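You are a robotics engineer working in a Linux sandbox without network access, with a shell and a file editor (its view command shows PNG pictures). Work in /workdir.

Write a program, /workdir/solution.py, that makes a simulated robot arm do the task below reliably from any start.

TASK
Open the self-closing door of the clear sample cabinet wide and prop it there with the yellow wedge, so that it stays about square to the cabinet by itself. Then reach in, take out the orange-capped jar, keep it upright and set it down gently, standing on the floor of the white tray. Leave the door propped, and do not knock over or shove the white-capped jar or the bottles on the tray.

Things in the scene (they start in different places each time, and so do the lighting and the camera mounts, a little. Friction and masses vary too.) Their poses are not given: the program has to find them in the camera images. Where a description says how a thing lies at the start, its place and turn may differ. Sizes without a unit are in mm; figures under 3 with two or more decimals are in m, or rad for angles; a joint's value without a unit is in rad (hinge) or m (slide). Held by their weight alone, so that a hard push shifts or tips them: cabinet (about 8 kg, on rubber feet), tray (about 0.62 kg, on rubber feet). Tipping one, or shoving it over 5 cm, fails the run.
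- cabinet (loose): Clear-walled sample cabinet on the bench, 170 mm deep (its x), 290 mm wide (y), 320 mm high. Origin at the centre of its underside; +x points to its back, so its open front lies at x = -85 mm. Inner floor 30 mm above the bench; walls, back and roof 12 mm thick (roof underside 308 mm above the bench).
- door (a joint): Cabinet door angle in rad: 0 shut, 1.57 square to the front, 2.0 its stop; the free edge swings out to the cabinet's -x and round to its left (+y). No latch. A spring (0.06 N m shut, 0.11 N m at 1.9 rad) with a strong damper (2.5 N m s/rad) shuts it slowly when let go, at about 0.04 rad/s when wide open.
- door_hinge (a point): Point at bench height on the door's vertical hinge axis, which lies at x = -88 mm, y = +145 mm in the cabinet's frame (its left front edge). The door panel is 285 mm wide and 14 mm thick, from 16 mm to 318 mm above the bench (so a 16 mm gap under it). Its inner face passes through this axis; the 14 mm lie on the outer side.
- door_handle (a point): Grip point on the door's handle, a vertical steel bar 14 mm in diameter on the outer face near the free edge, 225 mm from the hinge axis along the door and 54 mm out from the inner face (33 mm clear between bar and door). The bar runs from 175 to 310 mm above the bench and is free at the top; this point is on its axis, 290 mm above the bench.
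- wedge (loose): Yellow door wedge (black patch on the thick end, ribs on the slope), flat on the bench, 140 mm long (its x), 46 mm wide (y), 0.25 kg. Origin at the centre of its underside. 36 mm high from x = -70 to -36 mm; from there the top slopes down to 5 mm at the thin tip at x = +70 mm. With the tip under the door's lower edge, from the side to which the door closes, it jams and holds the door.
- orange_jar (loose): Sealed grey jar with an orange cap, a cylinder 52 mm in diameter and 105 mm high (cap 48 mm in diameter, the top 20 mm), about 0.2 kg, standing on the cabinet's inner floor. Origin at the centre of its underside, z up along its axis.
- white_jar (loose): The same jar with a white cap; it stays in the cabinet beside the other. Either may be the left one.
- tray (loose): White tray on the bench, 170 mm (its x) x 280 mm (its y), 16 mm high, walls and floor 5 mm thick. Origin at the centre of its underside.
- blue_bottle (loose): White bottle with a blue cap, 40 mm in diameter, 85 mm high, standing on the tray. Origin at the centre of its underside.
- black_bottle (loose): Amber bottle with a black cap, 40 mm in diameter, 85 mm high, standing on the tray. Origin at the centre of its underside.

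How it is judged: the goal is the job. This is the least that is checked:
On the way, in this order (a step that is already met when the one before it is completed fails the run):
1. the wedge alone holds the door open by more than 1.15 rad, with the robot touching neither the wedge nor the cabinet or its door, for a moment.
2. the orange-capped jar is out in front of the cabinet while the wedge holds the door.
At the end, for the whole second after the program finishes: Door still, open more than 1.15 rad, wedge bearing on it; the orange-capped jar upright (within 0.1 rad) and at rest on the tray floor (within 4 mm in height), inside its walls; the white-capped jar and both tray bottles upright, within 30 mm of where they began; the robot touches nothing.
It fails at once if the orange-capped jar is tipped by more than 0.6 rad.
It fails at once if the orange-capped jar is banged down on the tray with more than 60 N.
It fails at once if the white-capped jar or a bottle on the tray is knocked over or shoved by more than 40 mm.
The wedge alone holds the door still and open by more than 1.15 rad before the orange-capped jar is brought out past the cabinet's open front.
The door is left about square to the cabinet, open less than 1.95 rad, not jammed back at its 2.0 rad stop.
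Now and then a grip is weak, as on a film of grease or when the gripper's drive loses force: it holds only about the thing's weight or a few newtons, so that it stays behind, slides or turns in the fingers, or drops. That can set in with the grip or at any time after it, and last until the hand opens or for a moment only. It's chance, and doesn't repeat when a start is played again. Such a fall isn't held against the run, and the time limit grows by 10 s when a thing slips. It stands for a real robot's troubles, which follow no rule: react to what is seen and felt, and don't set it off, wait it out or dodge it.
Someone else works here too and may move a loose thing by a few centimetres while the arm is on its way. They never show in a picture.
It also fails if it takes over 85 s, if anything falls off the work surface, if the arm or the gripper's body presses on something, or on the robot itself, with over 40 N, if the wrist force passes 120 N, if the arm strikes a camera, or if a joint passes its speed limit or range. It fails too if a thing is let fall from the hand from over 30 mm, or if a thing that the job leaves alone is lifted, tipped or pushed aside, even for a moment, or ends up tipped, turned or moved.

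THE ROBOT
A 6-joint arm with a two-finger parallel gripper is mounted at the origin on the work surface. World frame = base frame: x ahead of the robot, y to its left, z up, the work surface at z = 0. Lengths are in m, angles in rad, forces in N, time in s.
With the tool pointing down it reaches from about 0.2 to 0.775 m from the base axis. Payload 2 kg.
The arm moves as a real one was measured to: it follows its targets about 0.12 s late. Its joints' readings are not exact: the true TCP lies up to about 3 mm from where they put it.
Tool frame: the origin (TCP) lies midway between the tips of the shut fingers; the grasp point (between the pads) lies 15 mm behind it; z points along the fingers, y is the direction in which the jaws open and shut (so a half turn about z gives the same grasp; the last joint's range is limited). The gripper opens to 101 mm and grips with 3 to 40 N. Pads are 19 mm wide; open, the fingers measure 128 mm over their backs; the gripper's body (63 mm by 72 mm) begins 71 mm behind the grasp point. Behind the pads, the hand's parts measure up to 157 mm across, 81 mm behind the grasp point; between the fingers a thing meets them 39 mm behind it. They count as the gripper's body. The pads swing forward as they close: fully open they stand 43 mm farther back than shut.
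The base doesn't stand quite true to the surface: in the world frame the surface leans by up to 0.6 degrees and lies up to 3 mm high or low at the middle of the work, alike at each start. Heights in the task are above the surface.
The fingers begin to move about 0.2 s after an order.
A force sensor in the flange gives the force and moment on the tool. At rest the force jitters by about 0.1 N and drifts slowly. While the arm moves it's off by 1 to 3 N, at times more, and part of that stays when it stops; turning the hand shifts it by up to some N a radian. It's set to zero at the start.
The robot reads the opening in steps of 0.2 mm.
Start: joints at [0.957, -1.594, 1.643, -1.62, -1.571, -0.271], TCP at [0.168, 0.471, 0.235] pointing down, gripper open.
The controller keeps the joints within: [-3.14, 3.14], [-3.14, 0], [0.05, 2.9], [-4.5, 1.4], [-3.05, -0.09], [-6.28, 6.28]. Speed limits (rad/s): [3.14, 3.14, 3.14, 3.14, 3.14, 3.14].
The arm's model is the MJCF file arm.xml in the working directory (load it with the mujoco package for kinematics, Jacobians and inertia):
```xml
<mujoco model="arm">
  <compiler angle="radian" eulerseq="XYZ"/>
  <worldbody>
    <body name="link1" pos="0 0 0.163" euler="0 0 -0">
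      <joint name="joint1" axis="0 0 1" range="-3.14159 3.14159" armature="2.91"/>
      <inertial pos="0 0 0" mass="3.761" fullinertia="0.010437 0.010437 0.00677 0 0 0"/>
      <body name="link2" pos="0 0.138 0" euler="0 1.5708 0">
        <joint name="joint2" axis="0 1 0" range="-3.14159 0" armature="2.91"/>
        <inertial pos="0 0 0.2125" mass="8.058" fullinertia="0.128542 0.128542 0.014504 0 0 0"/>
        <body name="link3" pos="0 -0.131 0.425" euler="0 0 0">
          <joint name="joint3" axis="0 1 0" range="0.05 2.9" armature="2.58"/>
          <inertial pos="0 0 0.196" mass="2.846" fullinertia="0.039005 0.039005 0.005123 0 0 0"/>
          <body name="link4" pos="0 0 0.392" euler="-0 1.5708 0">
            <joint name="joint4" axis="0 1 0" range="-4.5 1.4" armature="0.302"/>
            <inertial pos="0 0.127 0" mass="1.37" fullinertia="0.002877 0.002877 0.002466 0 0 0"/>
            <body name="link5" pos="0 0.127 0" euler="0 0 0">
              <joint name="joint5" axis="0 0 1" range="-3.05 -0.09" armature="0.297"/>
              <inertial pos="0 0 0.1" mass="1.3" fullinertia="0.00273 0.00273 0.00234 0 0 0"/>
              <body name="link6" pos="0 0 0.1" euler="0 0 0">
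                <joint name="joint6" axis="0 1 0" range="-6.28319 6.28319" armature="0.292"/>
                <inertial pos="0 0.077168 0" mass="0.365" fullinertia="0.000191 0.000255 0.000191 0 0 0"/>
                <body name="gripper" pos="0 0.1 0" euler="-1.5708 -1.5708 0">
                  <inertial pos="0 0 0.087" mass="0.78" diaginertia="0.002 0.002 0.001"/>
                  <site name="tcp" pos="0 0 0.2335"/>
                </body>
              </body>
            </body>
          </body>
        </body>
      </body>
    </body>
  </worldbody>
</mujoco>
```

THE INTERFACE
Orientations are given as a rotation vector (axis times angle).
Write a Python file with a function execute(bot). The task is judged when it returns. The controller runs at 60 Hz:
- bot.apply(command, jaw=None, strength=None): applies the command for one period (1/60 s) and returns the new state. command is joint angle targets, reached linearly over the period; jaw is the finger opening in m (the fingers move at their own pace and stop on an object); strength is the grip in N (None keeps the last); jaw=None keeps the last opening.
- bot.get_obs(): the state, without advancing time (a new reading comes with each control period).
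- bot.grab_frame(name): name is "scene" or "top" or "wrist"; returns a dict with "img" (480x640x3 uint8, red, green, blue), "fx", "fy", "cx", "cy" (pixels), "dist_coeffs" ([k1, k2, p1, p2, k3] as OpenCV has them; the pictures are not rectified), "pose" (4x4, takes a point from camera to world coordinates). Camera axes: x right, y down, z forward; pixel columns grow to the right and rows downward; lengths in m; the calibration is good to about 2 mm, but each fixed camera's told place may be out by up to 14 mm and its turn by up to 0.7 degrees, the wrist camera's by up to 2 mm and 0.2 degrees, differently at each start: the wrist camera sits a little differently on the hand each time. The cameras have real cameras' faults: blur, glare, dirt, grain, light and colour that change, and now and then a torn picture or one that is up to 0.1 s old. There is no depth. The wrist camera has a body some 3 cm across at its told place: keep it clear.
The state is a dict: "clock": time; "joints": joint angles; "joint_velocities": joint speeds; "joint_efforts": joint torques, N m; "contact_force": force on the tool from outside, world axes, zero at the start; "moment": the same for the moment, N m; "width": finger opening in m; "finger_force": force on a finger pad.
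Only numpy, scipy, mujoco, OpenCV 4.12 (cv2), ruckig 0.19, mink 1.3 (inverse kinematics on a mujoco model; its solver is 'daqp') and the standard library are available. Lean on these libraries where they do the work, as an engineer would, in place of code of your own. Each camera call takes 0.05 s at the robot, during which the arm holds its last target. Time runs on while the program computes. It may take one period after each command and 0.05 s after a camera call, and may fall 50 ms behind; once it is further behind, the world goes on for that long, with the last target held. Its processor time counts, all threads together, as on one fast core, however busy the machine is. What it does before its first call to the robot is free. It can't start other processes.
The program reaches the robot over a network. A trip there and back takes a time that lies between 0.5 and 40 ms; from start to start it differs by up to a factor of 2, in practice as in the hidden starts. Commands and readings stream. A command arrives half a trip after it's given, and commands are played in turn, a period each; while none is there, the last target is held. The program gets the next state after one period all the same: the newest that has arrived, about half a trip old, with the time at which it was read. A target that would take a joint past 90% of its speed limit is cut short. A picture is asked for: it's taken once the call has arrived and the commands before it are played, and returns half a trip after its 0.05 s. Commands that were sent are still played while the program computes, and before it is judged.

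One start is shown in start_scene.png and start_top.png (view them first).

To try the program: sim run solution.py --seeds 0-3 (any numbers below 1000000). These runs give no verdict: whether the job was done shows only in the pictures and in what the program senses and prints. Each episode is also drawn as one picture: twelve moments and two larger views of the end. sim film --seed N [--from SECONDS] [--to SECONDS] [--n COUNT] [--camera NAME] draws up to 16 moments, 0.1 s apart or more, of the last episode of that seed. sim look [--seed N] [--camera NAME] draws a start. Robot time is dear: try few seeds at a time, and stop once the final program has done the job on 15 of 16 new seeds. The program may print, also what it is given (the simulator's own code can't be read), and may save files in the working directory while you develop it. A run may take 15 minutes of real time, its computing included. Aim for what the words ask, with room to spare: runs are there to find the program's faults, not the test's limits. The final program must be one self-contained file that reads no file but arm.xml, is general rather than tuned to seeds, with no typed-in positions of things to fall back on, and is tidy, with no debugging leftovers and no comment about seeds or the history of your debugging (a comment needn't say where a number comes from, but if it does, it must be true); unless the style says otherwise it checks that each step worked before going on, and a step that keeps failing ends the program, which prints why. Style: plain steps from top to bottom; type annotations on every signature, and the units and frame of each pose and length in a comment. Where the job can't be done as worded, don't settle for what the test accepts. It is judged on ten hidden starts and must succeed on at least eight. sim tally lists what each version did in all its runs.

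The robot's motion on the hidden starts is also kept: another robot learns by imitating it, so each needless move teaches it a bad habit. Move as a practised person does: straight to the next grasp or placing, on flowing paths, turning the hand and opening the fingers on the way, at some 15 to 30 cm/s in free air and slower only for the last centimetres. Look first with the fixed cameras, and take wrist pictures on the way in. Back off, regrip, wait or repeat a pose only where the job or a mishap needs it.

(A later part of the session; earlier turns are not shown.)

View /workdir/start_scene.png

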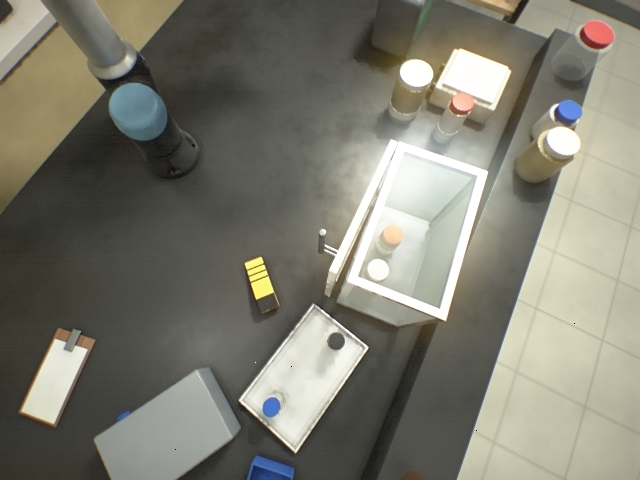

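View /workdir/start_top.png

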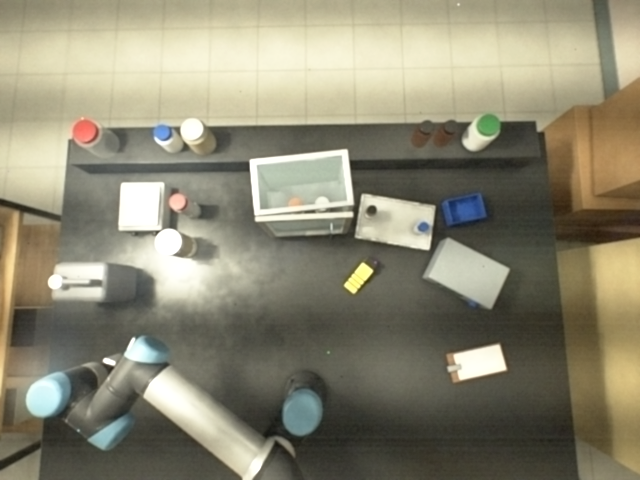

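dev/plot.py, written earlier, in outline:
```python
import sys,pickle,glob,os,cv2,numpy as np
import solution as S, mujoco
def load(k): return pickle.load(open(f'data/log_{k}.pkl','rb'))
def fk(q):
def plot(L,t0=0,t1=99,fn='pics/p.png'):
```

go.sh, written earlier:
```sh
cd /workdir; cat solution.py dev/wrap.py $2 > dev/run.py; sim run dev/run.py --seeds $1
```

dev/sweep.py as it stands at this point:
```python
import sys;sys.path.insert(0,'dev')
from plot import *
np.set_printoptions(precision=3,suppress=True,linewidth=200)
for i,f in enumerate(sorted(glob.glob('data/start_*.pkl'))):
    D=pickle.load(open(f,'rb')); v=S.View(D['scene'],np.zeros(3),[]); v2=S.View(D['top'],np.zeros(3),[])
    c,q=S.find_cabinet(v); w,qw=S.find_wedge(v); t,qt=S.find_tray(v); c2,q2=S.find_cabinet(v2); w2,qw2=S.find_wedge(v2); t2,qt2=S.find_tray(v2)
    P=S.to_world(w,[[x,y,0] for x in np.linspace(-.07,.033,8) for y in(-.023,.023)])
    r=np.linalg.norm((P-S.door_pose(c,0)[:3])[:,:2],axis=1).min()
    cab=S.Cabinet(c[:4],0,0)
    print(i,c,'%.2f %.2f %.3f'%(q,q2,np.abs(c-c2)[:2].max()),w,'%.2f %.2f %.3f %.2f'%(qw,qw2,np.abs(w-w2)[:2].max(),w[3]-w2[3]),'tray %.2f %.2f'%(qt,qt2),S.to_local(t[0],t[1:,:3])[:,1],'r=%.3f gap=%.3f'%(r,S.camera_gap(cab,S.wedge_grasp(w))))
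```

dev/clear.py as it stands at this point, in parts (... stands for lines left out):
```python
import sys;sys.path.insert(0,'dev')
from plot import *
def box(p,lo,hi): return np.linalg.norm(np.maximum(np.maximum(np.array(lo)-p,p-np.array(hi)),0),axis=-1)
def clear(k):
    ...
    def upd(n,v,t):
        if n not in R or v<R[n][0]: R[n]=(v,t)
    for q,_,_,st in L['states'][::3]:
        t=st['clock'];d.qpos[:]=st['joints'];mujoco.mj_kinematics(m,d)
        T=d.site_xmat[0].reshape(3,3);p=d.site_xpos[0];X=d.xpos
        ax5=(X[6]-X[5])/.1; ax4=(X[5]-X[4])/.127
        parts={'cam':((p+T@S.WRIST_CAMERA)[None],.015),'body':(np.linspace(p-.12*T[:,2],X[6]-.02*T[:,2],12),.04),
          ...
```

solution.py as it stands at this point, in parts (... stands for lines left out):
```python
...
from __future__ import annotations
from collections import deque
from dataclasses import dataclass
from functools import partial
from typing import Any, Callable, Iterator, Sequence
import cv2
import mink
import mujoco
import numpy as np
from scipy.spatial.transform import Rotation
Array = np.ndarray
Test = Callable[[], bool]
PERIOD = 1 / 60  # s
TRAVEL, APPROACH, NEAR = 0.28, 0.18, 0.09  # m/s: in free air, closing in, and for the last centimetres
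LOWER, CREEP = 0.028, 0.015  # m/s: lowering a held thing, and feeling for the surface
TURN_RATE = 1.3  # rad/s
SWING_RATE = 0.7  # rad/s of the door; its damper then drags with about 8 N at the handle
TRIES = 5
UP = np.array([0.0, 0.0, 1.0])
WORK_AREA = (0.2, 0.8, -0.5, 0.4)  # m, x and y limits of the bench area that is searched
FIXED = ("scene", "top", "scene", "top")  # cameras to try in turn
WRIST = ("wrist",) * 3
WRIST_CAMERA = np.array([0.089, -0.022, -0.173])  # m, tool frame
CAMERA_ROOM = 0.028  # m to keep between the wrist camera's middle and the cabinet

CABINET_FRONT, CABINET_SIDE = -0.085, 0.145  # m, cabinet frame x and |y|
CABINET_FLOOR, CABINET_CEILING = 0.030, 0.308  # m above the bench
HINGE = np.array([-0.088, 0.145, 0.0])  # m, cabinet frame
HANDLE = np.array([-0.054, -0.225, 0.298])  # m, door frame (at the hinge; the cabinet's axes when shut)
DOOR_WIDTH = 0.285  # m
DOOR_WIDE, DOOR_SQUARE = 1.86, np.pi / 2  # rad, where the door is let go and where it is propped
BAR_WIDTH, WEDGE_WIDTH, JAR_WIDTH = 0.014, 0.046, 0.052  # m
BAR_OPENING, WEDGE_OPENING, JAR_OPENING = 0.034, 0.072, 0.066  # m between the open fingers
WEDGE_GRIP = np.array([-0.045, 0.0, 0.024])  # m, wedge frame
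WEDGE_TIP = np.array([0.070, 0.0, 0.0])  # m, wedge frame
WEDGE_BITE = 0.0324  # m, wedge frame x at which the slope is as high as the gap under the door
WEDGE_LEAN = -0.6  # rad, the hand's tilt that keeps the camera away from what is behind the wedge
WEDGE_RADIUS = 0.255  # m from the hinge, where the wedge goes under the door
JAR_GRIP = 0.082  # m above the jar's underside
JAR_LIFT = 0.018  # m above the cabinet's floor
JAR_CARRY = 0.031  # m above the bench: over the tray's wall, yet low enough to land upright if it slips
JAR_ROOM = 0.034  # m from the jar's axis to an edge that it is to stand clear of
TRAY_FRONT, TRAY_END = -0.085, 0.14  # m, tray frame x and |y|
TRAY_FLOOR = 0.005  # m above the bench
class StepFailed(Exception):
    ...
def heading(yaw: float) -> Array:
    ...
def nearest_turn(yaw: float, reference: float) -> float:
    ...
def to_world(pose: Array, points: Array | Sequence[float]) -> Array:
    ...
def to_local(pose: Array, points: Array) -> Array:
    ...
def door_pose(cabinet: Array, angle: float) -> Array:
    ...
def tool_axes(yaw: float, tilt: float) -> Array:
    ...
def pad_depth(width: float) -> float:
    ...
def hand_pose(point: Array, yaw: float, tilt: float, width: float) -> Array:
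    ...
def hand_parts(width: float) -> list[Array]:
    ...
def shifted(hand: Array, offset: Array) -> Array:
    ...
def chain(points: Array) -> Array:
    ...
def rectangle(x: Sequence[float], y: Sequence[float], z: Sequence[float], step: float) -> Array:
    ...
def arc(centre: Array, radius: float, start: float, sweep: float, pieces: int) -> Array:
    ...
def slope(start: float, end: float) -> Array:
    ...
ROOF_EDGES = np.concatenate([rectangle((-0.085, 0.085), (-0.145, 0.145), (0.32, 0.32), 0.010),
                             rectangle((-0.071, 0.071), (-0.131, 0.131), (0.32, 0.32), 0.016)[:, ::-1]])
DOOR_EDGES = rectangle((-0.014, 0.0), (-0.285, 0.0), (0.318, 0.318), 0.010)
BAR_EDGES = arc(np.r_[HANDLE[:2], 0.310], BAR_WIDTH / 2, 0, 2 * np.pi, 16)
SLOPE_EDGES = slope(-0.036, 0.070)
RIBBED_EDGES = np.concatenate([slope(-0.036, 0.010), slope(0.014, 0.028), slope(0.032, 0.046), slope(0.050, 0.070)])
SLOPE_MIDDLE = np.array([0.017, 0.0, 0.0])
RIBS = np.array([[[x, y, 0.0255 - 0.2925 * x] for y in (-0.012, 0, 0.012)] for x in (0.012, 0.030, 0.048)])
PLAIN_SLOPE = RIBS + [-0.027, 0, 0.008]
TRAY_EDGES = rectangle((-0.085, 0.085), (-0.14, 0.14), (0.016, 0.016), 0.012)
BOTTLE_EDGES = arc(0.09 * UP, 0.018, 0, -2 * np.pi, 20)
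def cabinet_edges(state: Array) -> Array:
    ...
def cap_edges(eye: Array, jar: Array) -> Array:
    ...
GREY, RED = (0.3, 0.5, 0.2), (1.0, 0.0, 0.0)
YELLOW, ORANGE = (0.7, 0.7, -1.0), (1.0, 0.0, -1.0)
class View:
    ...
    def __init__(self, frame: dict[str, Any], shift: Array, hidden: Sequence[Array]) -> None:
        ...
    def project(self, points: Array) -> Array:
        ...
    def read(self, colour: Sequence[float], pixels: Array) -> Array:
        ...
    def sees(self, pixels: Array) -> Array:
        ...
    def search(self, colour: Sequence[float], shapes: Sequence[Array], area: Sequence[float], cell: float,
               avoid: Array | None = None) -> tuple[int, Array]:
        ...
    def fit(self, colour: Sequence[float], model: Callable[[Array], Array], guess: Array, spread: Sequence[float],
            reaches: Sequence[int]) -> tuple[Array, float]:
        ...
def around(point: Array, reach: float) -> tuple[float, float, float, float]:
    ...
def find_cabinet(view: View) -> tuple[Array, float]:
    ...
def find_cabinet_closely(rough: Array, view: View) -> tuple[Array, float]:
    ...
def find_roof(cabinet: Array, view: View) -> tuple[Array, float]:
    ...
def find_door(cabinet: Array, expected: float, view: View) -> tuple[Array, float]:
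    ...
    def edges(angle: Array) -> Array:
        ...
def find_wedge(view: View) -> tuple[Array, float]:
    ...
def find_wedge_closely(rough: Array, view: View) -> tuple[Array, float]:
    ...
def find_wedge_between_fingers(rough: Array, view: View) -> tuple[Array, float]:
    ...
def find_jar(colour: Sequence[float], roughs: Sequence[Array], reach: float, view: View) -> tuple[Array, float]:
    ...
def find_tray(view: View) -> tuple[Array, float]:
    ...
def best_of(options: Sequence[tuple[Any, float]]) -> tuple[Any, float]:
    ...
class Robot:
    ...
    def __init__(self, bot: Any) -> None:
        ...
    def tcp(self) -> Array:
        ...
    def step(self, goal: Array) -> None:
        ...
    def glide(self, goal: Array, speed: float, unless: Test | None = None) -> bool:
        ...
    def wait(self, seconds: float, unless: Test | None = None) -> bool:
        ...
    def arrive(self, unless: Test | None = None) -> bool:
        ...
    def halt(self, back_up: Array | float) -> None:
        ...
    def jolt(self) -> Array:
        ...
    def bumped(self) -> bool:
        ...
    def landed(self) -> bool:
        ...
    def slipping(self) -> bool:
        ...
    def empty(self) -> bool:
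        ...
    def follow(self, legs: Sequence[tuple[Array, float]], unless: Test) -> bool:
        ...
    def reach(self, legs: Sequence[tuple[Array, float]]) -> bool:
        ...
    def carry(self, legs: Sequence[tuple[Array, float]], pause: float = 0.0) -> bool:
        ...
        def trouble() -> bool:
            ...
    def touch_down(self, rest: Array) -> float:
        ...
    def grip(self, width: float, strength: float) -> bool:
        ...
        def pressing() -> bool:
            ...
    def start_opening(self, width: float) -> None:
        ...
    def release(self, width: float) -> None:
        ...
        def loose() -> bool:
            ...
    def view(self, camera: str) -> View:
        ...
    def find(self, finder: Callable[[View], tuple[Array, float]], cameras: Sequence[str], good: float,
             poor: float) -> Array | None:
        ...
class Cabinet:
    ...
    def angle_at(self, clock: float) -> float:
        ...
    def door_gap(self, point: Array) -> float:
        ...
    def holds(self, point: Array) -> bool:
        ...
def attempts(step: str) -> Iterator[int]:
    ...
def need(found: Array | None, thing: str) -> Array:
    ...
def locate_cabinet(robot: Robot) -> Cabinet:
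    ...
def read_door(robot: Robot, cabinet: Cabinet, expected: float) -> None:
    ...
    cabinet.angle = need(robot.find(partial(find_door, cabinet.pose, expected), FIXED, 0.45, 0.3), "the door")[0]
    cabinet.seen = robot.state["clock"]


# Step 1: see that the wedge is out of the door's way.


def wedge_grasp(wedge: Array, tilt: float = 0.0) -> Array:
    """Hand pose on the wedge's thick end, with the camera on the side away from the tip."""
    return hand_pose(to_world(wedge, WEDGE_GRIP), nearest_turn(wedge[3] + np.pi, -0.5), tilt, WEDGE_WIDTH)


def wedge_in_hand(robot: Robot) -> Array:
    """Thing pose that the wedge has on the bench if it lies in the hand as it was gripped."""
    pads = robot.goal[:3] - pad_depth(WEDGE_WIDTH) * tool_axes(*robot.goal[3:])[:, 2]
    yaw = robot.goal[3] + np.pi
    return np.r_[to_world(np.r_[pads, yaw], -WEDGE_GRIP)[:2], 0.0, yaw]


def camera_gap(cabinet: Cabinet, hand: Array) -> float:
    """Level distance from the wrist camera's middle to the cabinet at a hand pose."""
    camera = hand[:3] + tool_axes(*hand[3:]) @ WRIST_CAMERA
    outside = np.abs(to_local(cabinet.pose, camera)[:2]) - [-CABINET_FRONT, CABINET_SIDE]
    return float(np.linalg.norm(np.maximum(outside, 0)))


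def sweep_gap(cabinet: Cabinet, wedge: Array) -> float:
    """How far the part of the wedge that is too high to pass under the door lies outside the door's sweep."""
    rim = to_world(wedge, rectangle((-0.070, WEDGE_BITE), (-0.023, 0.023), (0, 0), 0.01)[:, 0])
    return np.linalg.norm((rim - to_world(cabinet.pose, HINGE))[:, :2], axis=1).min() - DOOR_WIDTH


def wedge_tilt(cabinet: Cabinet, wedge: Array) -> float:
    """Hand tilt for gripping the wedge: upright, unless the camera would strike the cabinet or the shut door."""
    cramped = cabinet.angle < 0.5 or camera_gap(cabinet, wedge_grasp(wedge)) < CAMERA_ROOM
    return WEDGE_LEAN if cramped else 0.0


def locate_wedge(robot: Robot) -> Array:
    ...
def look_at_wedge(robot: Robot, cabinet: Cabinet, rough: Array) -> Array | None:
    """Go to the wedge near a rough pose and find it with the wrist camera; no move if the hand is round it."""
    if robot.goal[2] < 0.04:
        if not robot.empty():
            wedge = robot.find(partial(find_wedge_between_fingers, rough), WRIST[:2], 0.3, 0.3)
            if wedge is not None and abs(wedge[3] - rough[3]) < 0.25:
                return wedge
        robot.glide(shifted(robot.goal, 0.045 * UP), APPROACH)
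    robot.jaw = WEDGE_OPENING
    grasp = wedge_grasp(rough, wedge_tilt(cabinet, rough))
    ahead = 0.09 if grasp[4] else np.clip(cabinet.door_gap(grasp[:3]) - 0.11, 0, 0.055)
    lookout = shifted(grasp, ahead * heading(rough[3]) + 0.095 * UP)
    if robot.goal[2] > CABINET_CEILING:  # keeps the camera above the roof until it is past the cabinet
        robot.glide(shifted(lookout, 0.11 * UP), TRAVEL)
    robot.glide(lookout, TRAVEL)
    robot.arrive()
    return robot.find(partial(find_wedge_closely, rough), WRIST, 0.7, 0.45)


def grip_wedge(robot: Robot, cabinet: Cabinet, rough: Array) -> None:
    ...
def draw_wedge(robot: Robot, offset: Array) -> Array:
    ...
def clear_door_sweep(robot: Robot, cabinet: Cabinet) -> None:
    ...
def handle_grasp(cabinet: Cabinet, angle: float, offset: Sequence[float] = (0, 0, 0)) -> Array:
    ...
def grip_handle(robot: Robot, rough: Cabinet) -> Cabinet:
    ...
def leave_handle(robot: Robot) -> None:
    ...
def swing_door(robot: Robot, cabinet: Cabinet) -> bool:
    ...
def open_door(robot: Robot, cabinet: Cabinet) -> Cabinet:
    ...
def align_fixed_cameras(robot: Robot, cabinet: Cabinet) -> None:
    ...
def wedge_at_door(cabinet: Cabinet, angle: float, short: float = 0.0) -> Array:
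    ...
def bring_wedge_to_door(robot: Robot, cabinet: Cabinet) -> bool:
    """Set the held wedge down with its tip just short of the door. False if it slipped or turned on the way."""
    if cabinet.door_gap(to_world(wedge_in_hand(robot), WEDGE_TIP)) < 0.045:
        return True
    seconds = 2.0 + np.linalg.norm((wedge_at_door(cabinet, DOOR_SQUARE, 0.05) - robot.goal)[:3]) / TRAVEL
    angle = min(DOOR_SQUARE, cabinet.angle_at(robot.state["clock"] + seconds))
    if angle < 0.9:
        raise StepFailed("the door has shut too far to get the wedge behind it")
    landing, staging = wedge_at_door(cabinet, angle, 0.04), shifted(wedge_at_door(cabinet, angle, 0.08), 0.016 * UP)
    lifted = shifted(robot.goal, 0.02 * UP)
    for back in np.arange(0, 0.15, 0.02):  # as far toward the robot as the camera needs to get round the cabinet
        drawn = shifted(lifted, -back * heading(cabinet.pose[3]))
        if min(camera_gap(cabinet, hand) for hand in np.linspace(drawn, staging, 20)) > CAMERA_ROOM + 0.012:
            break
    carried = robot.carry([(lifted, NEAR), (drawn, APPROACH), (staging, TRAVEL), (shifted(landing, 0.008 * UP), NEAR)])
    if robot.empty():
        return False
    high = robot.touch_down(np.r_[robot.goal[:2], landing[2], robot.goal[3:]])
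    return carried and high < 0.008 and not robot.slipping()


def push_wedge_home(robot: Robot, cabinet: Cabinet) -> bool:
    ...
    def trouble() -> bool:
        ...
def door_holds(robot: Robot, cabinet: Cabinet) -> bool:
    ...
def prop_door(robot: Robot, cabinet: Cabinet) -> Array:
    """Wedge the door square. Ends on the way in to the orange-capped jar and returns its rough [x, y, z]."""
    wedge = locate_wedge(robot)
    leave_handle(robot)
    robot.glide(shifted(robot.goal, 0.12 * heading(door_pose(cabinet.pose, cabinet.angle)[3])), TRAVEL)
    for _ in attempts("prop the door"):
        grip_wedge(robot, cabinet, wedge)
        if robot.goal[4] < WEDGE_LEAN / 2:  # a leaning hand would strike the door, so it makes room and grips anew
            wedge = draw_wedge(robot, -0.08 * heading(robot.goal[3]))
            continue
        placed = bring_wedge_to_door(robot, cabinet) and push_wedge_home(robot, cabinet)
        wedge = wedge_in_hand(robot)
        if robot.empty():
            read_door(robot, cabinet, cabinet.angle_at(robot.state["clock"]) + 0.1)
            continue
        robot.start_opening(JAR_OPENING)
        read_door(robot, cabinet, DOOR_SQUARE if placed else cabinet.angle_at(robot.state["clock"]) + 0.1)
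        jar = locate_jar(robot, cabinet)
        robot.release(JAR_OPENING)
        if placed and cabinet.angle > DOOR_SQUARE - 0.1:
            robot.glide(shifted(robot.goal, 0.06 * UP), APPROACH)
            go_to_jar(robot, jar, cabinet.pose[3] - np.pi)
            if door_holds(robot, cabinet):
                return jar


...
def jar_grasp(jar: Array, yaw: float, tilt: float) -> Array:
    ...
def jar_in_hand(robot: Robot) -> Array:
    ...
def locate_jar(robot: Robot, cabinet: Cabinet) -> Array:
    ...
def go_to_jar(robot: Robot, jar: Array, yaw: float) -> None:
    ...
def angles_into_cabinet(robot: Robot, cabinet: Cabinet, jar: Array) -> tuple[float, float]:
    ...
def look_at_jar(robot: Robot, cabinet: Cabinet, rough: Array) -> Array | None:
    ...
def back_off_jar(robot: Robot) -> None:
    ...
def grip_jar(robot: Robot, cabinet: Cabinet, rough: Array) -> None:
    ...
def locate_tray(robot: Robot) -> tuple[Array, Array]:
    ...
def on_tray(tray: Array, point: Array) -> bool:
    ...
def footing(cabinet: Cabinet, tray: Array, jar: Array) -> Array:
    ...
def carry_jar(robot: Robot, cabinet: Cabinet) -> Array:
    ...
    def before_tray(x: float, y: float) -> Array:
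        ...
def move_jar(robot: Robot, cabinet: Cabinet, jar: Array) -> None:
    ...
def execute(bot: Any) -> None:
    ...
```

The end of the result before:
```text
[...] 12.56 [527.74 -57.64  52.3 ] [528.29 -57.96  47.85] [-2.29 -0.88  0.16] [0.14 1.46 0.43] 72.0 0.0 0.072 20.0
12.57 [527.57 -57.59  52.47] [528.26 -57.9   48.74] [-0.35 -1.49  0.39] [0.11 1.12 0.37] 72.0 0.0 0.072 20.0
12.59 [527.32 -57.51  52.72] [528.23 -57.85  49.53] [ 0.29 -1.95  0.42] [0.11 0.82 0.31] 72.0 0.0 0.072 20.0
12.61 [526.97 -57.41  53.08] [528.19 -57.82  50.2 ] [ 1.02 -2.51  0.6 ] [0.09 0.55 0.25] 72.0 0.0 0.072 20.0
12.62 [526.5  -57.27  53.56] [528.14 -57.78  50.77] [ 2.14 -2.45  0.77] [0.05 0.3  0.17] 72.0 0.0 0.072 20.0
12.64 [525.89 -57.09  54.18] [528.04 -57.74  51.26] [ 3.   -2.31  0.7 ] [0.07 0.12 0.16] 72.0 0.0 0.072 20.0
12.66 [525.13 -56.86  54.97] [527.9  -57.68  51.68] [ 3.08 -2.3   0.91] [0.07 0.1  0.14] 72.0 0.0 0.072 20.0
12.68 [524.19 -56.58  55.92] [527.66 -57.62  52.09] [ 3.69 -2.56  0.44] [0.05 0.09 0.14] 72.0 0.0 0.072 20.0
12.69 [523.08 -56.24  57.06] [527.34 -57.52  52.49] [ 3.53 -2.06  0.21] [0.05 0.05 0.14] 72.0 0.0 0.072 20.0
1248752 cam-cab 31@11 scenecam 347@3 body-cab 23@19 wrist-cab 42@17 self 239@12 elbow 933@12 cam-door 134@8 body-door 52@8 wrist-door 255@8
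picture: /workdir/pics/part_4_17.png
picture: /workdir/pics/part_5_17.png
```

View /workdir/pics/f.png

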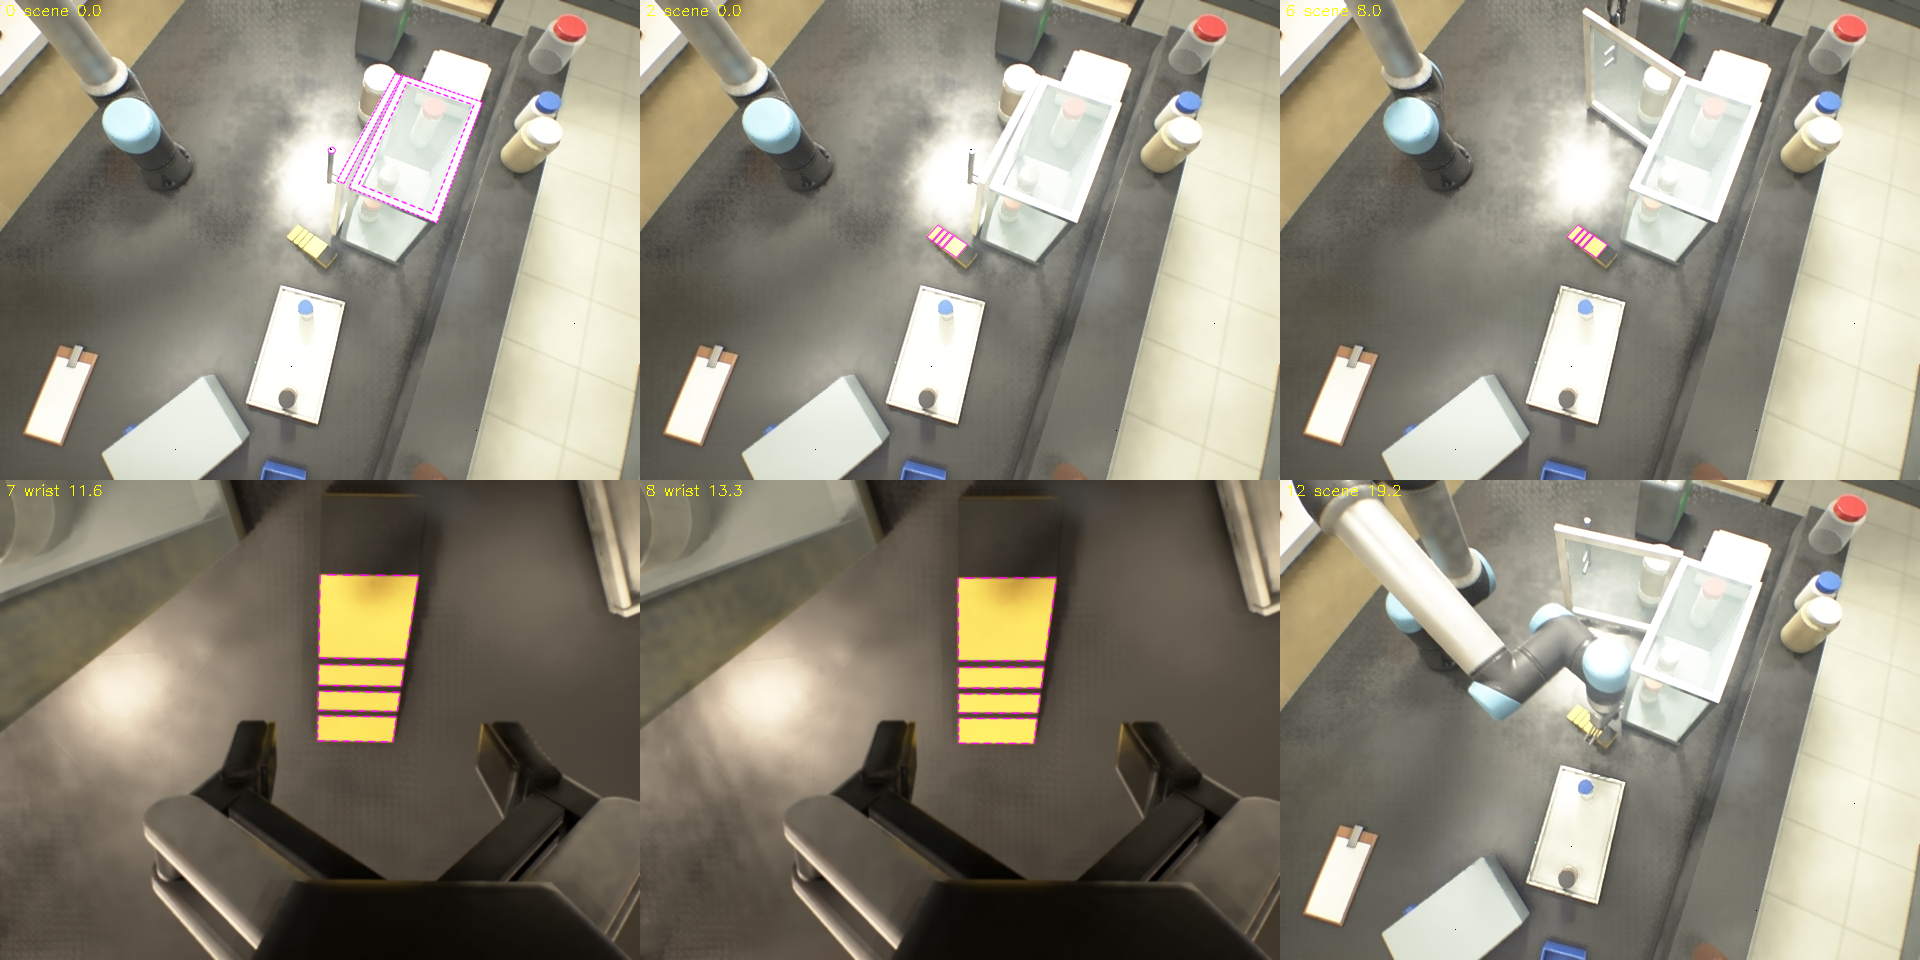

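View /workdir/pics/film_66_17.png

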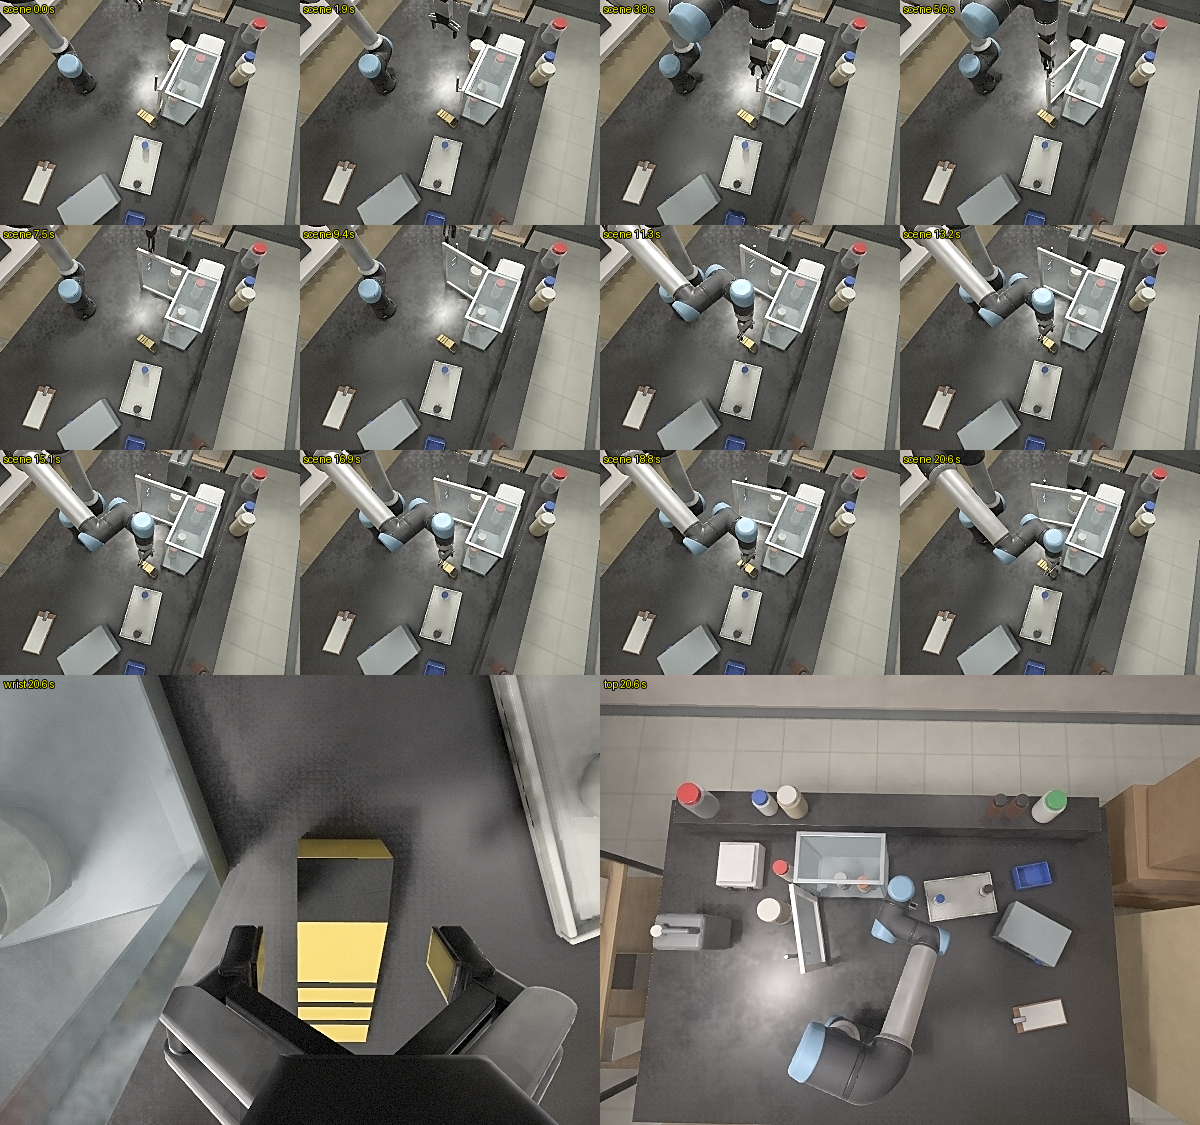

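```bash
cd /workdir; cat > dev/edit7.py <<'E'
exec(open('dev/ed.py').read())
rep('''WRIST_CAMERA = np.array([0.089, -0.022, -0.173])  # m, tool frame
CAMERA_ROOM = 0.028  # m to keep between the wrist camera's middle and the cabinet
''','''# Balls round what stands out from the open hand (camera, knuckles, body): tool frame x, y, z and radius, m.
HAND_BALLS = np.array([[0.089, -0.022, -0.173, 0.016], [0, 0.05, -0.066, 0.015], [0, -0.05, -0.066, 0.015],
                       [0, 0, -0.14, 0.042], [0, 0, -0.3, 0.042]])
HAND_ROOM = 0.012  # m to keep between those and the cabinet
''')
rep("BAR_OPENING, WEDGE_OPENING, JAR_OPENING = 0.034, 0.072, 0.066  # m between the open fingers","BAR_OPENING, OPENING = 0.034, 0.066  # m between the open fingers: for the bar, and for wedge and jar")
s=s.replace("WEDGE_OPENING","OPENING").replace("JAR_OPENING","OPENING")
rep("WEDGE_GRIP = np.array([-0.045, 0.0, 0.024])  # m, wedge frame\n","")
rep("the hand's tilt that keeps the camera away from what is behind the wedge","the tilt that keeps the hand away from what is behind the wedge")
rep('''def wedge_grasp(''','''def wedge_grip(tilt: float) -> Array:
    """Where the pads go, in the wedge's frame: on its thick end, or nearer the middle for a leaning hand."""
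    return np.array([-0.045 + 0.025 * tilt / WEDGE_LEAN, 0.0, 0.024])


def wedge_grasp(''')
rep("Hand pose on the wedge's thick end, with","Hand pose on the wedge, with")
rep("to_world(wedge, WEDGE_GRIP)","to_world(wedge, wedge_grip(tilt))")
rep("-WEDGE_GRIP)","-wedge_grip(robot.goal[4]))")
between("def camera_gap(","def sweep_gap(",'''def hand_gap(cabinet: Cabinet, hand: Array) -> float:
    """Level distance between the cabinet and the hand, with its camera, at a hand pose."""
    centres = hand[:3] + HAND_BALLS[:, :3] @ tool_axes(*hand[3:]).T
    outside = np.abs(to_local(cabinet.pose, centres)[:, :2]) - [-CABINET_FRONT, CABINET_SIDE]
    return (np.linalg.norm(np.maximum(outside, 0), axis=1) - HAND_BALLS[:, 3]).min()


''')
rep("unless the camera would strike the cabinet or the shut door","unless the hand would strike the cabinet or the shut door")
rep("camera_gap(cabinet, wedge_grasp(wedge)) < CAMERA_ROOM","hand_gap(cabinet, wedge_grasp(wedge)) < HAND_ROOM")
rep("camera_gap(cabinet, hand) for hand in np.linspace(drawn, staging, 20)) > CAMERA_ROOM + 0.012","hand_gap(cabinet, hand) for hand in np.linspace(drawn, staging, 20)) > 2 * HAND_ROOM")
rep("as the camera needs to get round","as the hand needs to get round")
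rep("ahead = 0.09 if grasp[4]","ahead = 0.065 if grasp[4]")
save()
E
python dev/edit7.py; sed -i 's/S.WRIST_CAMERA/S.HAND_BALLS[0,:3]/' dev/clear.py; cat > dev/sweep.py <<'E'
import sys;sys.path.insert(0,'dev')
from plot import *
np.set_printoptions(precision=3,suppress=True,linewidth=200)
fr=[pickle.load(open(f,'rb'))['scene'] for f in sorted(glob.glob('data/start_*.pkl'))]+[load(1248752)['frames'][0][2]]
for i,f in enumerate(fr):
    v=S.View(f,np.zeros(3),[])
    c,q=S.find_cabinet(v); w,qw=S.find_wedge(v); t,qt=S.find_tray(v)
    cab=S.Cabinet(c[:4],1.8,0); tilt=S.wedge_tilt(cab,w); g=S.wedge_grasp(w,tilt)
    kn=g[:3]+S.HAND_BALLS[1:3,:3]@S.tool_axes(*g[3:]).T
    kb=np.linalg.norm((kn[:,None]-t[1:,:3])[...,:2],axis=-1).min()-.035
    tips=S.to_world(w,[S.wedge_grip(tilt)+[x,y,0] for x in(-.01,.01) for y in(-.047,.047)])
    tt=np.linalg.norm(np.maximum(np.abs(S.to_local(t[0],tips)[:,:2])-[.085,.14],0),axis=1).min()
    if tilt or kb<.06 or tt<.04 or S.sweep_gap(cab,w)<.02: print(i,'tilt',tilt,'gap0 %.3f gap %.3f bottle %.3f tray %.3f sweep %.3f'%(S.hand_gap(cab,S.wedge_grasp(w)),S.hand_gap(cab,g),kb,tt,S.sweep_gap(cab,w)))
E
python dev/sweep.py; sh dev/go.sh 17,8,0 | grep -v "find_roof\|find_tray\|find_jar scene\|find_wedge scene"
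```

```text
1 tilt -0.6 gap0 -0.010 gap 0.093 bottle 0.083 tray 0.009 sweep 0.039
3 tilt 0.0 gap0 0.067 gap 0.067 bottle 0.120 tray 0.016 sweep 0.123
4 tilt 0.0 gap0 0.060 gap 0.060 bottle 0.053 tray 0.036 sweep 0.113
5 tilt 0.0 gap0 0.128 gap 0.128 bottle 0.142 tray 0.031 sweep 0.137
8 tilt 0.0 gap0 0.098 gap 0.098 bottle 0.146 tray 0.036 sweep 0.103
9 tilt 0.0 gap0 0.021 gap 0.021 bottle 0.152 tray 0.107 sweep -0.032
11 tilt 0.0 gap0 0.198 gap 0.198 bottle 0.085 tray 0.004 sweep 0.233
16 tilt 0.0 gap0 0.124 gap 0.124 bottle 0.089 tray 0.000 sweep 0.172
17 tilt 0.0 gap0 0.031 gap 0.031 bottle 0.147 tray 0.037 sweep 0.022
18 tilt 0.0 gap0 0.114 gap 0.114 bottle 0.134 tray 0.034 sweep 0.041
20 tilt 0.0 gap0 0.167 gap 0.167 bottle 0.057 tray 0.008 sweep 0.177
23 tilt 0.0 gap0 0.080 gap 0.080 bottle 0.042 tray 0.009 sweep 0.105
24 tilt 0.0 gap0 0.116 gap 0.116 bottle 0.107 tray 0.000 sweep 0.107
25 tilt -0.6 gap0 -0.004 gap 0.117 bottle 0.186 tray 0.088 sweep -0.003
26 tilt 0.0 gap0 0.051 gap 0.051 bottle 0.057 tray 0.020 sweep 0.071
27 tilt 0.0 gap0 0.272 gap 0.272 bottle 0.135 tray 0.035 sweep 0.244
28 tilt 0.0 gap0 0.098 gap 0.098 bottle 0.078 tray 0.024 sweep 0.108
29 tilt 0.0 gap0 0.059 gap 0.059 bottle 0.058 tray 0.031 sweep 0.077
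32 tilt 0.0 gap0 0.053 gap 0.053 bottle 0.039 tray 0.006 sweep 0.070
36 tilt 0.0 gap0 0.183 gap 0.183 bottle 0.137 tray 0.026 sweep 0.186
38 tilt 0.0 gap0 0.149 gap 0.149 bottle 0.105 tray 0.031 sweep 0.141
39 tilt -0.6 gap0 0.009 gap 0.134 bottle 0.085 tray 0.040 sweep 0.051
40 tilt -0.6 gap0 -0.004 gap 0.040 bottle 0.107 tray 0.071 sweep 0.032
seed 17: ran (34.27 s, 0.23 s of it while the program computed)
  peaks (forces smoothed over 0.04 s; joint_speed as a share of its limit): {'wrist_N': 19.07, 'joint_speed': 0.68}
  printed:
      0.0 find_cabinet scene [ 0.647  0.144  0.002 -0.011  0.034] 0.75 127ms
      0.0 find_cabinet top [ 0.629  0.15  -0.    -0.018  0.038] 0.94 128ms
      2.9 find_cabinet_closely wrist [ 0.641  0.144 -0.    -0.02  -0.   ] 0.77 18ms
      4.8 grip True w=0.0130 ff=18.1 [0.498 0.066 0.282 1.551 0.   ]
     11.6 find_wedge_closely wrist [ 0.491 -0.046  0.001  2.857] 1.00 15ms
     13.6 grip True w=0.0450 ff=33.0 [ 0.522 -0.055  0.007 -0.285 -0.6  ]
     14.9 find_wedge_between_fingers wrist [ 0.415 -0.022  0.     2.854] 0.81 3ms
     16.5 grip True w=0.0453 ff=34.1 [ 0.458 -0.035  0.003 -0.288  0.   ]
     19.1 touch_down 0.0001517817642422252 w=0.0453 ff=36.2 [ 0.328  0.127  0.003 -1.382  0.   ]
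     21.1 find_door scene [1.556] 0.74 19ms
     23.6 find_door scene [1.556] 0.77 19ms
     23.6 find_jar wrist [0.6   0.086 0.026] 1.00 6ms
     23.6 find_jar wrist [0.603 0.167 0.03 ] 0.83 8ms
     25.7 grip True w=0.0510 ff=25.7 [ 0.614  0.086  0.089 -3.161  0.62 ]
     31.4 touch_down -0.0007837245831913697 w=0.0510 ff=26.0 [ 0.567 -0.307  0.067 -2.972  0.62 ]
     32.7 find_jar wrist [ 0.556 -0.31   0.003] 1.00 6ms
     32.7 find_door scene [1.554] 0.79 21ms
    Done: the jar stands on the tray and the door is propped at 1.55 rad.
    data/log_1355230.pkl
seed 8: ran (36.73 s, 0.12 s of it while the program computed)
  peaks (forces smoothed over 0.04 s; joint_speed as a share of its limit): {'wrist_N': 11.44, 'joint_speed': 0.66}; upsets: ['wedge was moved 16 mm at 2.2 s']
  printed:
      0.0 find_cabinet scene [ 0.713  0.084 -0.009  0.076  0.017] 0.99 130ms
      2.9 find_wedge_closely wrist [ 0.487 -0.006 -0.     2.474] 1.00 15ms
      4.9 grip True w=0.0450 ff=32.9 [ 0.512 -0.026  0.006 -0.668 -0.6  ]
      6.3 find_wedge_between_fingers wrist [ 0.403 -0.062 -0.     2.468] 0.76 2ms
      9.3 find_cabinet_closely wrist [ 0.698  0.088 -0.002  0.072 -0.003] 0.83 14ms
     11.2 grip True w=0.0130 ff=18.0 [ 0.563 -0.002  0.28   1.642  0.   ]
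     17.7 find_wedge_closely wrist [ 0.403 -0.063  0.     2.469] 1.00 12ms
     19.8 grip True w=0.0453 ff=33.5 [ 0.438 -0.091  0.003 -0.672  0.   ]
     21.9 touch_down 0.0020940644769205305 w=0.0453 ff=36.1 [ 0.363  0.077  0.003 -1.438  0.   ]
     23.3 find_door scene [1.562] 0.89 20ms
     25.9 find_door scene [1.556] 0.73 24ms
     25.9 find_jar wrist [0.679 0.12  0.026] 1.00 6ms
     25.9 find_jar wrist [0.666 0.029 0.027] 0.91 7ms
     27.9 grip True w=0.0510 ff=25.4 [ 0.694  0.12   0.09  -3.12   0.686]
     33.8 touch_down 0.0010815159071163594 w=0.0510 ff=25.8 [ 0.635 -0.326  0.068 -2.977  0.686]
     35.2 find_jar wrist [ 0.622 -0.329  0.003] 1.00 10ms
     35.2 find_door scene [1.559] 1.00 21ms
    Done: the jar stands on the tray and the door is propped at 1.56 rad.
    data/log_1358355.pkl
seed 0: ran (34.7 s, 0.12 s of it while the program computed)
  peaks (forces smoothed over 0.04 s; joint_speed as a share of its limit): {'wrist_N': 17.66, 'joint_speed': 0.5}
  printed:
      0.0 find_cabinet scene [ 0.686  0.048  0.005 -0.131  0.014] 1.00 129ms
      3.0 find_cabinet_closely wrist [ 0.688  0.053 -0.001 -0.127 -0.004] 0.69 16ms
      5.0 grip True w=0.0130 ff=18.2 [ 0.537 -0.008  0.281  1.443  0.   ]
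     11.9 find_wedge_closely wrist [ 0.492 -0.155  0.001  3.451] 1.00 11ms
     14.0 grip True w=0.0450 ff=32.8 [ 0.522 -0.145  0.007  0.31  -0.6  ]
     15.3 find_wedge_between_fingers wrist [ 0.415 -0.179  0.     3.451] 0.81 2ms
     16.9 grip True w=0.0453 ff=35.0 [ 0.458 -0.165  0.003  0.309  0.   ]
     19.9 touch_down 9.85155633830663e-05 w=0.0453 ff=36.7 [ 0.376  0.067  0.002 -1.475  0.   ]
     22.0 find_door scene [1.6] 0.97 21ms
     24.5 find_door scene [1.6] 0.92 19ms
     24.5 find_jar wrist [0.656 0.004 0.027] 1.00 6ms
     24.5 find_jar wrist [0.664 0.091 0.03 ] 0.71 7ms
     26.6 grip True w=0.0510 ff=25.4 [ 0.67   0.003  0.091 -3.269  0.648]
     31.8 touch_down 0.001246117352785403 w=0.0510 ff=25.9 [ 0.591 -0.335  0.069 -3.333  0.648]
     33.2 find_jar wrist [ 0.576 -0.333  0.006] 0.79 7ms
     33.2 find_door scene [1.592] 0.97 21ms
    Done: the jar stands on the tray and the door is propped at 1.59 rad.
    data/log_1355323.pkl
seed 0 drawn, picture: /workdir/pics/film_69_0.png
seed 8 drawn, picture: /workdir/pics/film_69_8.png
seed 17 drawn, picture: /workdir/pics/film_69_17.png
3 run
```

```bash
cd /workdir; cat > dev/edit8.py <<'E'
exec(open('dev/ed.py').read())
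between('    """Where the pads go','def wedge_grasp','''    """Where the pads go, in the wedge's frame: on its thick end, or nearer the middle for a leaning hand.

    That is high enough for the open fingertips to pass over the wall of a tray beside the wedge.
    """
    return np.array([-0.045, 0.0, 0.031]) + tilt / WEDGE_LEAN * np.array([0.025, 0.0, -0.004])


''')
rep("if wedge is not None and abs(wedge[3] - rough[3]) < 0.25:","if wedge is not None and abs(wedge[3] - rough[3]) < 0.25 and abs(to_local(wedge, robot.goal[:3])[1]) < 0.01:")
save()
E
python dev/edit8.py
cat > dev/moved.py <<'E'
import sys;sys.path.insert(0,'dev')
from plot import *
for k in sys.argv[1:]:
    L=load(k); sc=[f[2] for f in L['frames'] if f[0]=='scene']
    a,b=[S.View(f,np.zeros(3),[]) for f in (sc[0],sc[-1])]
    t,_=S.find_tray(a); out=[]
    from functools import partial
    for pose,E,col in ((t[0],S.TRAY_EDGES,S.GREY),(t[1],S.BOTTLE_EDGES,S.RED),(t[2],S.BOTTLE_EDGES,S.RED)):
        p,q=b.fit(col,partial(S.to_world,points=E),pose,(.01,.01,.001,.02),(5,2)); out.append('%.1f(%.1f)'%(1000*np.linalg.norm((p-pose)[:2]),q))
    c,_=S.find_cabinet(a); r0,_=S.find_roof(c[:4],a); r1,_=S.find_roof(c[:4],b)
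    wj=[f for f in L['finds'] if f[0]=='find_jar' and f[1][0]==S.GREY][0][3]
    al=[f for f in L['finds'] if f[0]=='find_cabinet_closely'][-1][3][0]
    w=wj[0]-(al[:3]-r0[:3])
    ws=[v.fit(S.GREY,partial(S.cap_edges,v.eye),w,(.01,.01,.001),(4,2)) for v in (S.View([f[2] for f in L['frames'] if f[0]=='scene' and f[1]>15][0],np.zeros(3),[]),b)]
    print(k,'tray,bottles',out,'cab %.1f'%(1000*np.linalg.norm((r1-r0)[:2])),'white %.1f (%.1f %.1f %.1f)'%(1000*np.linalg.norm((ws[0][0]-ws[1][0])[:2]),wj[1],ws[0][1],ws[1][1]))
E
sh dev/go.sh 100-107 > dev/out.txt; grep -v "find_\|grip True" dev/out.txt; K=$(grep -o 'log_[0-9]*' dev/out.txt | cut -c5-); python dev/moved.py $K; python dev/clear.py $K; grep "closely\|jar wrist" dev/out.txt | awk '{print $2,$(NF-1)}' | sort | awk '{a[$1]=a[$1]" "$2}END{for(k in a)print k,a[k]}'
```

```text
seed 100: ran (32.48 s, 0.18 s of it while the program computed)
  peaks (forces smoothed over 0.04 s; joint_speed as a share of its limit): {'wrist_N': 9.15, 'joint_speed': 0.58}
  printed:
     16.8 touch_down 0.00340839973495366 w=0.0450 ff=34.9 [ 0.373  0.208  0.012 -1.565  0.   ]
     29.6 touch_down 0.00039993210111125 w=0.0510 ff=26.0 [ 0.604 -0.297  0.069 -2.95   0.698]
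    Done: the jar stands on the tray and the door is propped at 1.56 rad.
    data/log_1430935.pkl
seed 101: ran (29.91 s, 0.17 s of it while the program computed)
  peaks (forces smoothed over 0.04 s; joint_speed as a share of its limit): {'wrist_N': 22.28, 'joint_speed': 0.47}
  printed:
     15.8 touch_down 0.003365175744029083 w=0.0451 ff=36.9 [ 0.35   0.008  0.01  -1.476  0.   ]
     27.0 touch_down 0.0014803939908568237 w=0.0510 ff=25.8 [ 0.591 -0.329  0.068 -3.131  0.701]
    Done: the jar stands on the tray and the door is propped at 1.56 rad.
    data/log_1423058.pkl
seed 102: ran (31.72 s, 0.19 s of it while the program computed)
  peaks (forces smoothed over 0.04 s; joint_speed as a share of its limit): {'wrist_N': 26.38, 'joint_speed': 0.55}; upsets: ['wedge was moved 26 mm at 11.2 s']
  printed:
     16.8 touch_down 0.0010001161875844086 w=0.0451 ff=36.4 [ 0.306  0.143  0.009 -1.497  0.   ]
     28.8 touch_down -0.0019728302422724886 w=0.0510 ff=26.9 [ 0.555 -0.258  0.066 -2.969  0.696]
    Done: the jar stands on the tray and the door is propped at 1.60 rad.
    data/log_1426484.pkl
seed 103: ran (33.84 s, 0.12 s of it while the program computed)
  peaks (forces smoothed over 0.04 s; joint_speed as a share of its limit): {'wrist_N': 16.26, 'joint_speed': 0.48}; upsets: ['wedge was moved 18 mm at 10.8 s']
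  printed:
     13.8 carry False w=0.0458 ff=10.5 [ 0.479 -0.079  0.011  0.277  0.   ]
     14.4 touch_down 0.0 w=0.0459 ff=4.4 [ 0.479 -0.079  0.009  0.277  0.   ]
     18.9 touch_down 0.0003955811292699028 w=0.0451 ff=36.3 [ 0.38   0.111  0.009 -1.494  0.   ]
     31.0 touch_down -0.0013826676453657927 w=0.0510 ff=25.8 [ 0.605 -0.262  0.066 -3.249  0.62 ]
    Done: the jar stands on the tray and the door is propped at 1.56 rad.
    data/log_1427799.pkl
seed 104: ran (31.81 s, 0.18 s of it while the program computed)
  peaks (forces smoothed over 0.04 s; joint_speed as a share of its limit): {'wrist_N': 21.16, 'joint_speed': 0.45}
  printed:
     17.3 touch_down 0.00041717357195922636 w=0.0451 ff=36.7 [ 0.351  0.072  0.008 -1.344  0.   ]
     28.9 touch_down 0.0004175498426174651 w=0.0510 ff=26.0 [ 0.576 -0.227  0.067 -3.073  0.67 ]
    Done: the jar stands on the tray and the door is propped at 1.55 rad.
    data/log_1460251.pkl
seed 105: ran (31.11 s, 0.12 s of it while the program computed)
  peaks (forces smoothed over 0.04 s; joint_speed as a share of its limit): {'wrist_N': 17.02, 'joint_speed': 0.51}; upsets: ['wedge was moved 29 mm at 11.3 s']
  printed:
     16.5 touch_down 0.0006473714566930279 w=0.0451 ff=36.7 [ 0.375  0.163  0.01  -1.459  0.   ]
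     28.2 touch_down 0.0008099316379152205 w=0.0509 ff=27.4 [ 0.603 -0.248  0.069 -3.039  0.63 ]
    Done: the jar stands on the tray and the door is propped at 1.60 rad.
    data/log_1462628.pkl
seed 106: ran (31.43 s, 0.13 s of it while the program computed)
  peaks (forces smoothed over 0.04 s; joint_speed as a share of its limit): {'wrist_N': 17.55, 'joint_speed': 0.52}
  printed:
     16.8 touch_down 0.0006356610345986773 w=0.0451 ff=36.3 [ 0.372  0.028  0.01  -1.498  0.   ]
     28.6 touch_down -0.0010251982316225733 w=0.0510 ff=25.9 [ 0.625 -0.331  0.068 -3.319  0.688]
    Done: the jar stands on the tray and the door is propped at 1.57 rad.
    data/log_1464446.pkl
seed 107: ran (31.96 s, 0.14 s of it while the program computed)
  peaks (forces smoothed over 0.04 s; joint_speed as a share of its limit): {'wrist_N': 17.95, 'joint_speed': 0.59}
  printed:
     16.4 touch_down -0.00039379032051104976 w=0.0451 ff=36.4 [ 0.322  0.189  0.008 -1.546  0.   ]
     29.1 touch_down -0.0010232520129103556 w=0.0510 ff=26.8 [ 0.504 -0.287  0.067 -2.989  0.694]
    Done: the jar stands on the tray and the door is propped at 1.56 rad.
    data/log_1467311.pkl
seed 100 drawn, picture: /workdir/pics/film_77_100.png
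seed 101 drawn, picture: /workdir/pics/film_77_101.png
seed 102 drawn, picture: /workdir/pics/film_77_102.png
seed 103 drawn, picture: /workdir/pics/film_77_103.png
seed 104 drawn, picture: /workdir/pics/film_77_104.png
seed 105 drawn, picture: /workdir/pics/film_77_105.png
seed 106 drawn, picture: /workdir/pics/film_77_106.png
seed 107 drawn, picture: /workdir/pics/film_77_107.png
8 run
1430935 tray,bottles ['0.4(1.0)', '0.3(1.0)', '0.2(1.0)'] cab 0.2 white 7.3 (0.9 0.6 0.6)
1423058 tray,bottles ['0.0(1.0)', '0.2(1.0)', '0.3(1.0)'] cab 0.1 white 0.0 (0.8 1.0 1.0)
1426484 tray,bottles ['0.0(1.0)', '0.2(1.0)', '0.5(0.8)'] cab 1.4 white 0.2 (0.8 0.8 0.9)
1427799 tray,bottles ['0.2(1.0)', '1.1(1.0)', '0.2(1.0)'] cab 1.3 white 0.1 (0.9 0.6 0.6)
1460251 tray,bottles ['0.1(1.0)', '1.1(1.0)', '0.1(1.0)'] cab 0.3 white 0.1 (0.8 1.0 1.0)
1462628 tray,bottles ['0.6(0.8)', '0.2(1.0)', '0.3(1.0)'] cab 0.3 white 0.4 (0.9 0.6 0.7)
1464446 tray,bottles ['0.2(1.0)', '0.3(1.0)', '0.4(1.0)'] cab 0.2 white 0.4 (0.5 0.8 0.8)
1467311 tray,bottles ['0.2(1.0)', '1.1(1.0)', '0.4(1.0)'] cab 1.2 white 1.6 (0.9 0.5 0.6)
1430935 cam-cab 82@15 scenecam 321@3 body-cab 29@24 wrist-cab 89@23 self 84@26 elbow 311@26 cam-door 116@21 body-door 35@19 wrist-door 39@19
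1423058 cam-cab 92@22 scenecam 221@3 body-cab 27@22 wrist-cab 89@22 self 102@24 elbow 365@24 cam-door 135@9 body-door 33@18 wrist-door 29@17
1426484 cam-cab 86@23 scenecam 358@3 body-cab 28@22 wrist-cab 88@23 self 55@25 elbow 227@25 cam-door 134@8 body-door 46@19 wrist-door 49@19
1427799 cam-cab 29@14 scenecam 272@3 body-cab 31@26 wrist-cab 89@16 self 110@28 elbow 390@28 cam-door 118@26 body-door 33@21 wrist-door 36@21
1460251 cam-cab 96@24 scenecam 276@3 body-cab 28@24 wrist-cab 90@23 self 71@26 elbow 273@26 cam-door 135@8 body-door 33@20 wrist-door 34@20
1462628 cam-cab 97@23 scenecam 305@3 body-cab 27@23 wrist-cab 91@23 self 105@25 elbow 375@25 cam-door 135@8 body-door 43@19 wrist-door 45@18
1464446 cam-cab 104@15 scenecam 250@3 body-cab 30@24 wrist-cab 88@23 self 126@25 elbow 434@25 cam-door 113@22 body-door 37@19 wrist-door 37@19
1467311 cam-cab 63@15 scenecam 330@3 body-cab 30@23 wrist-cab 88@22 self 35@25 elbow 170@25 cam-door 116@24 body-door 34@19 wrist-door 36@18
find_wedge_closely  0.99 1.00 1.00 1.00 1.00 1.00 1.00 1.00
find_jar  0.53 0.83 0.84 0.84 0.90 0.91 0.91 0.91 0.91 0.94 0.94 0.97 0.97 1.00 1.00 1.00 1.00 1.00 1.00 1.00 1.00 1.00 1.00 1.00
find_cabinet_closely  0.73 0.74 0.78 0.78 0.82 0.82 0.82 0.85
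```

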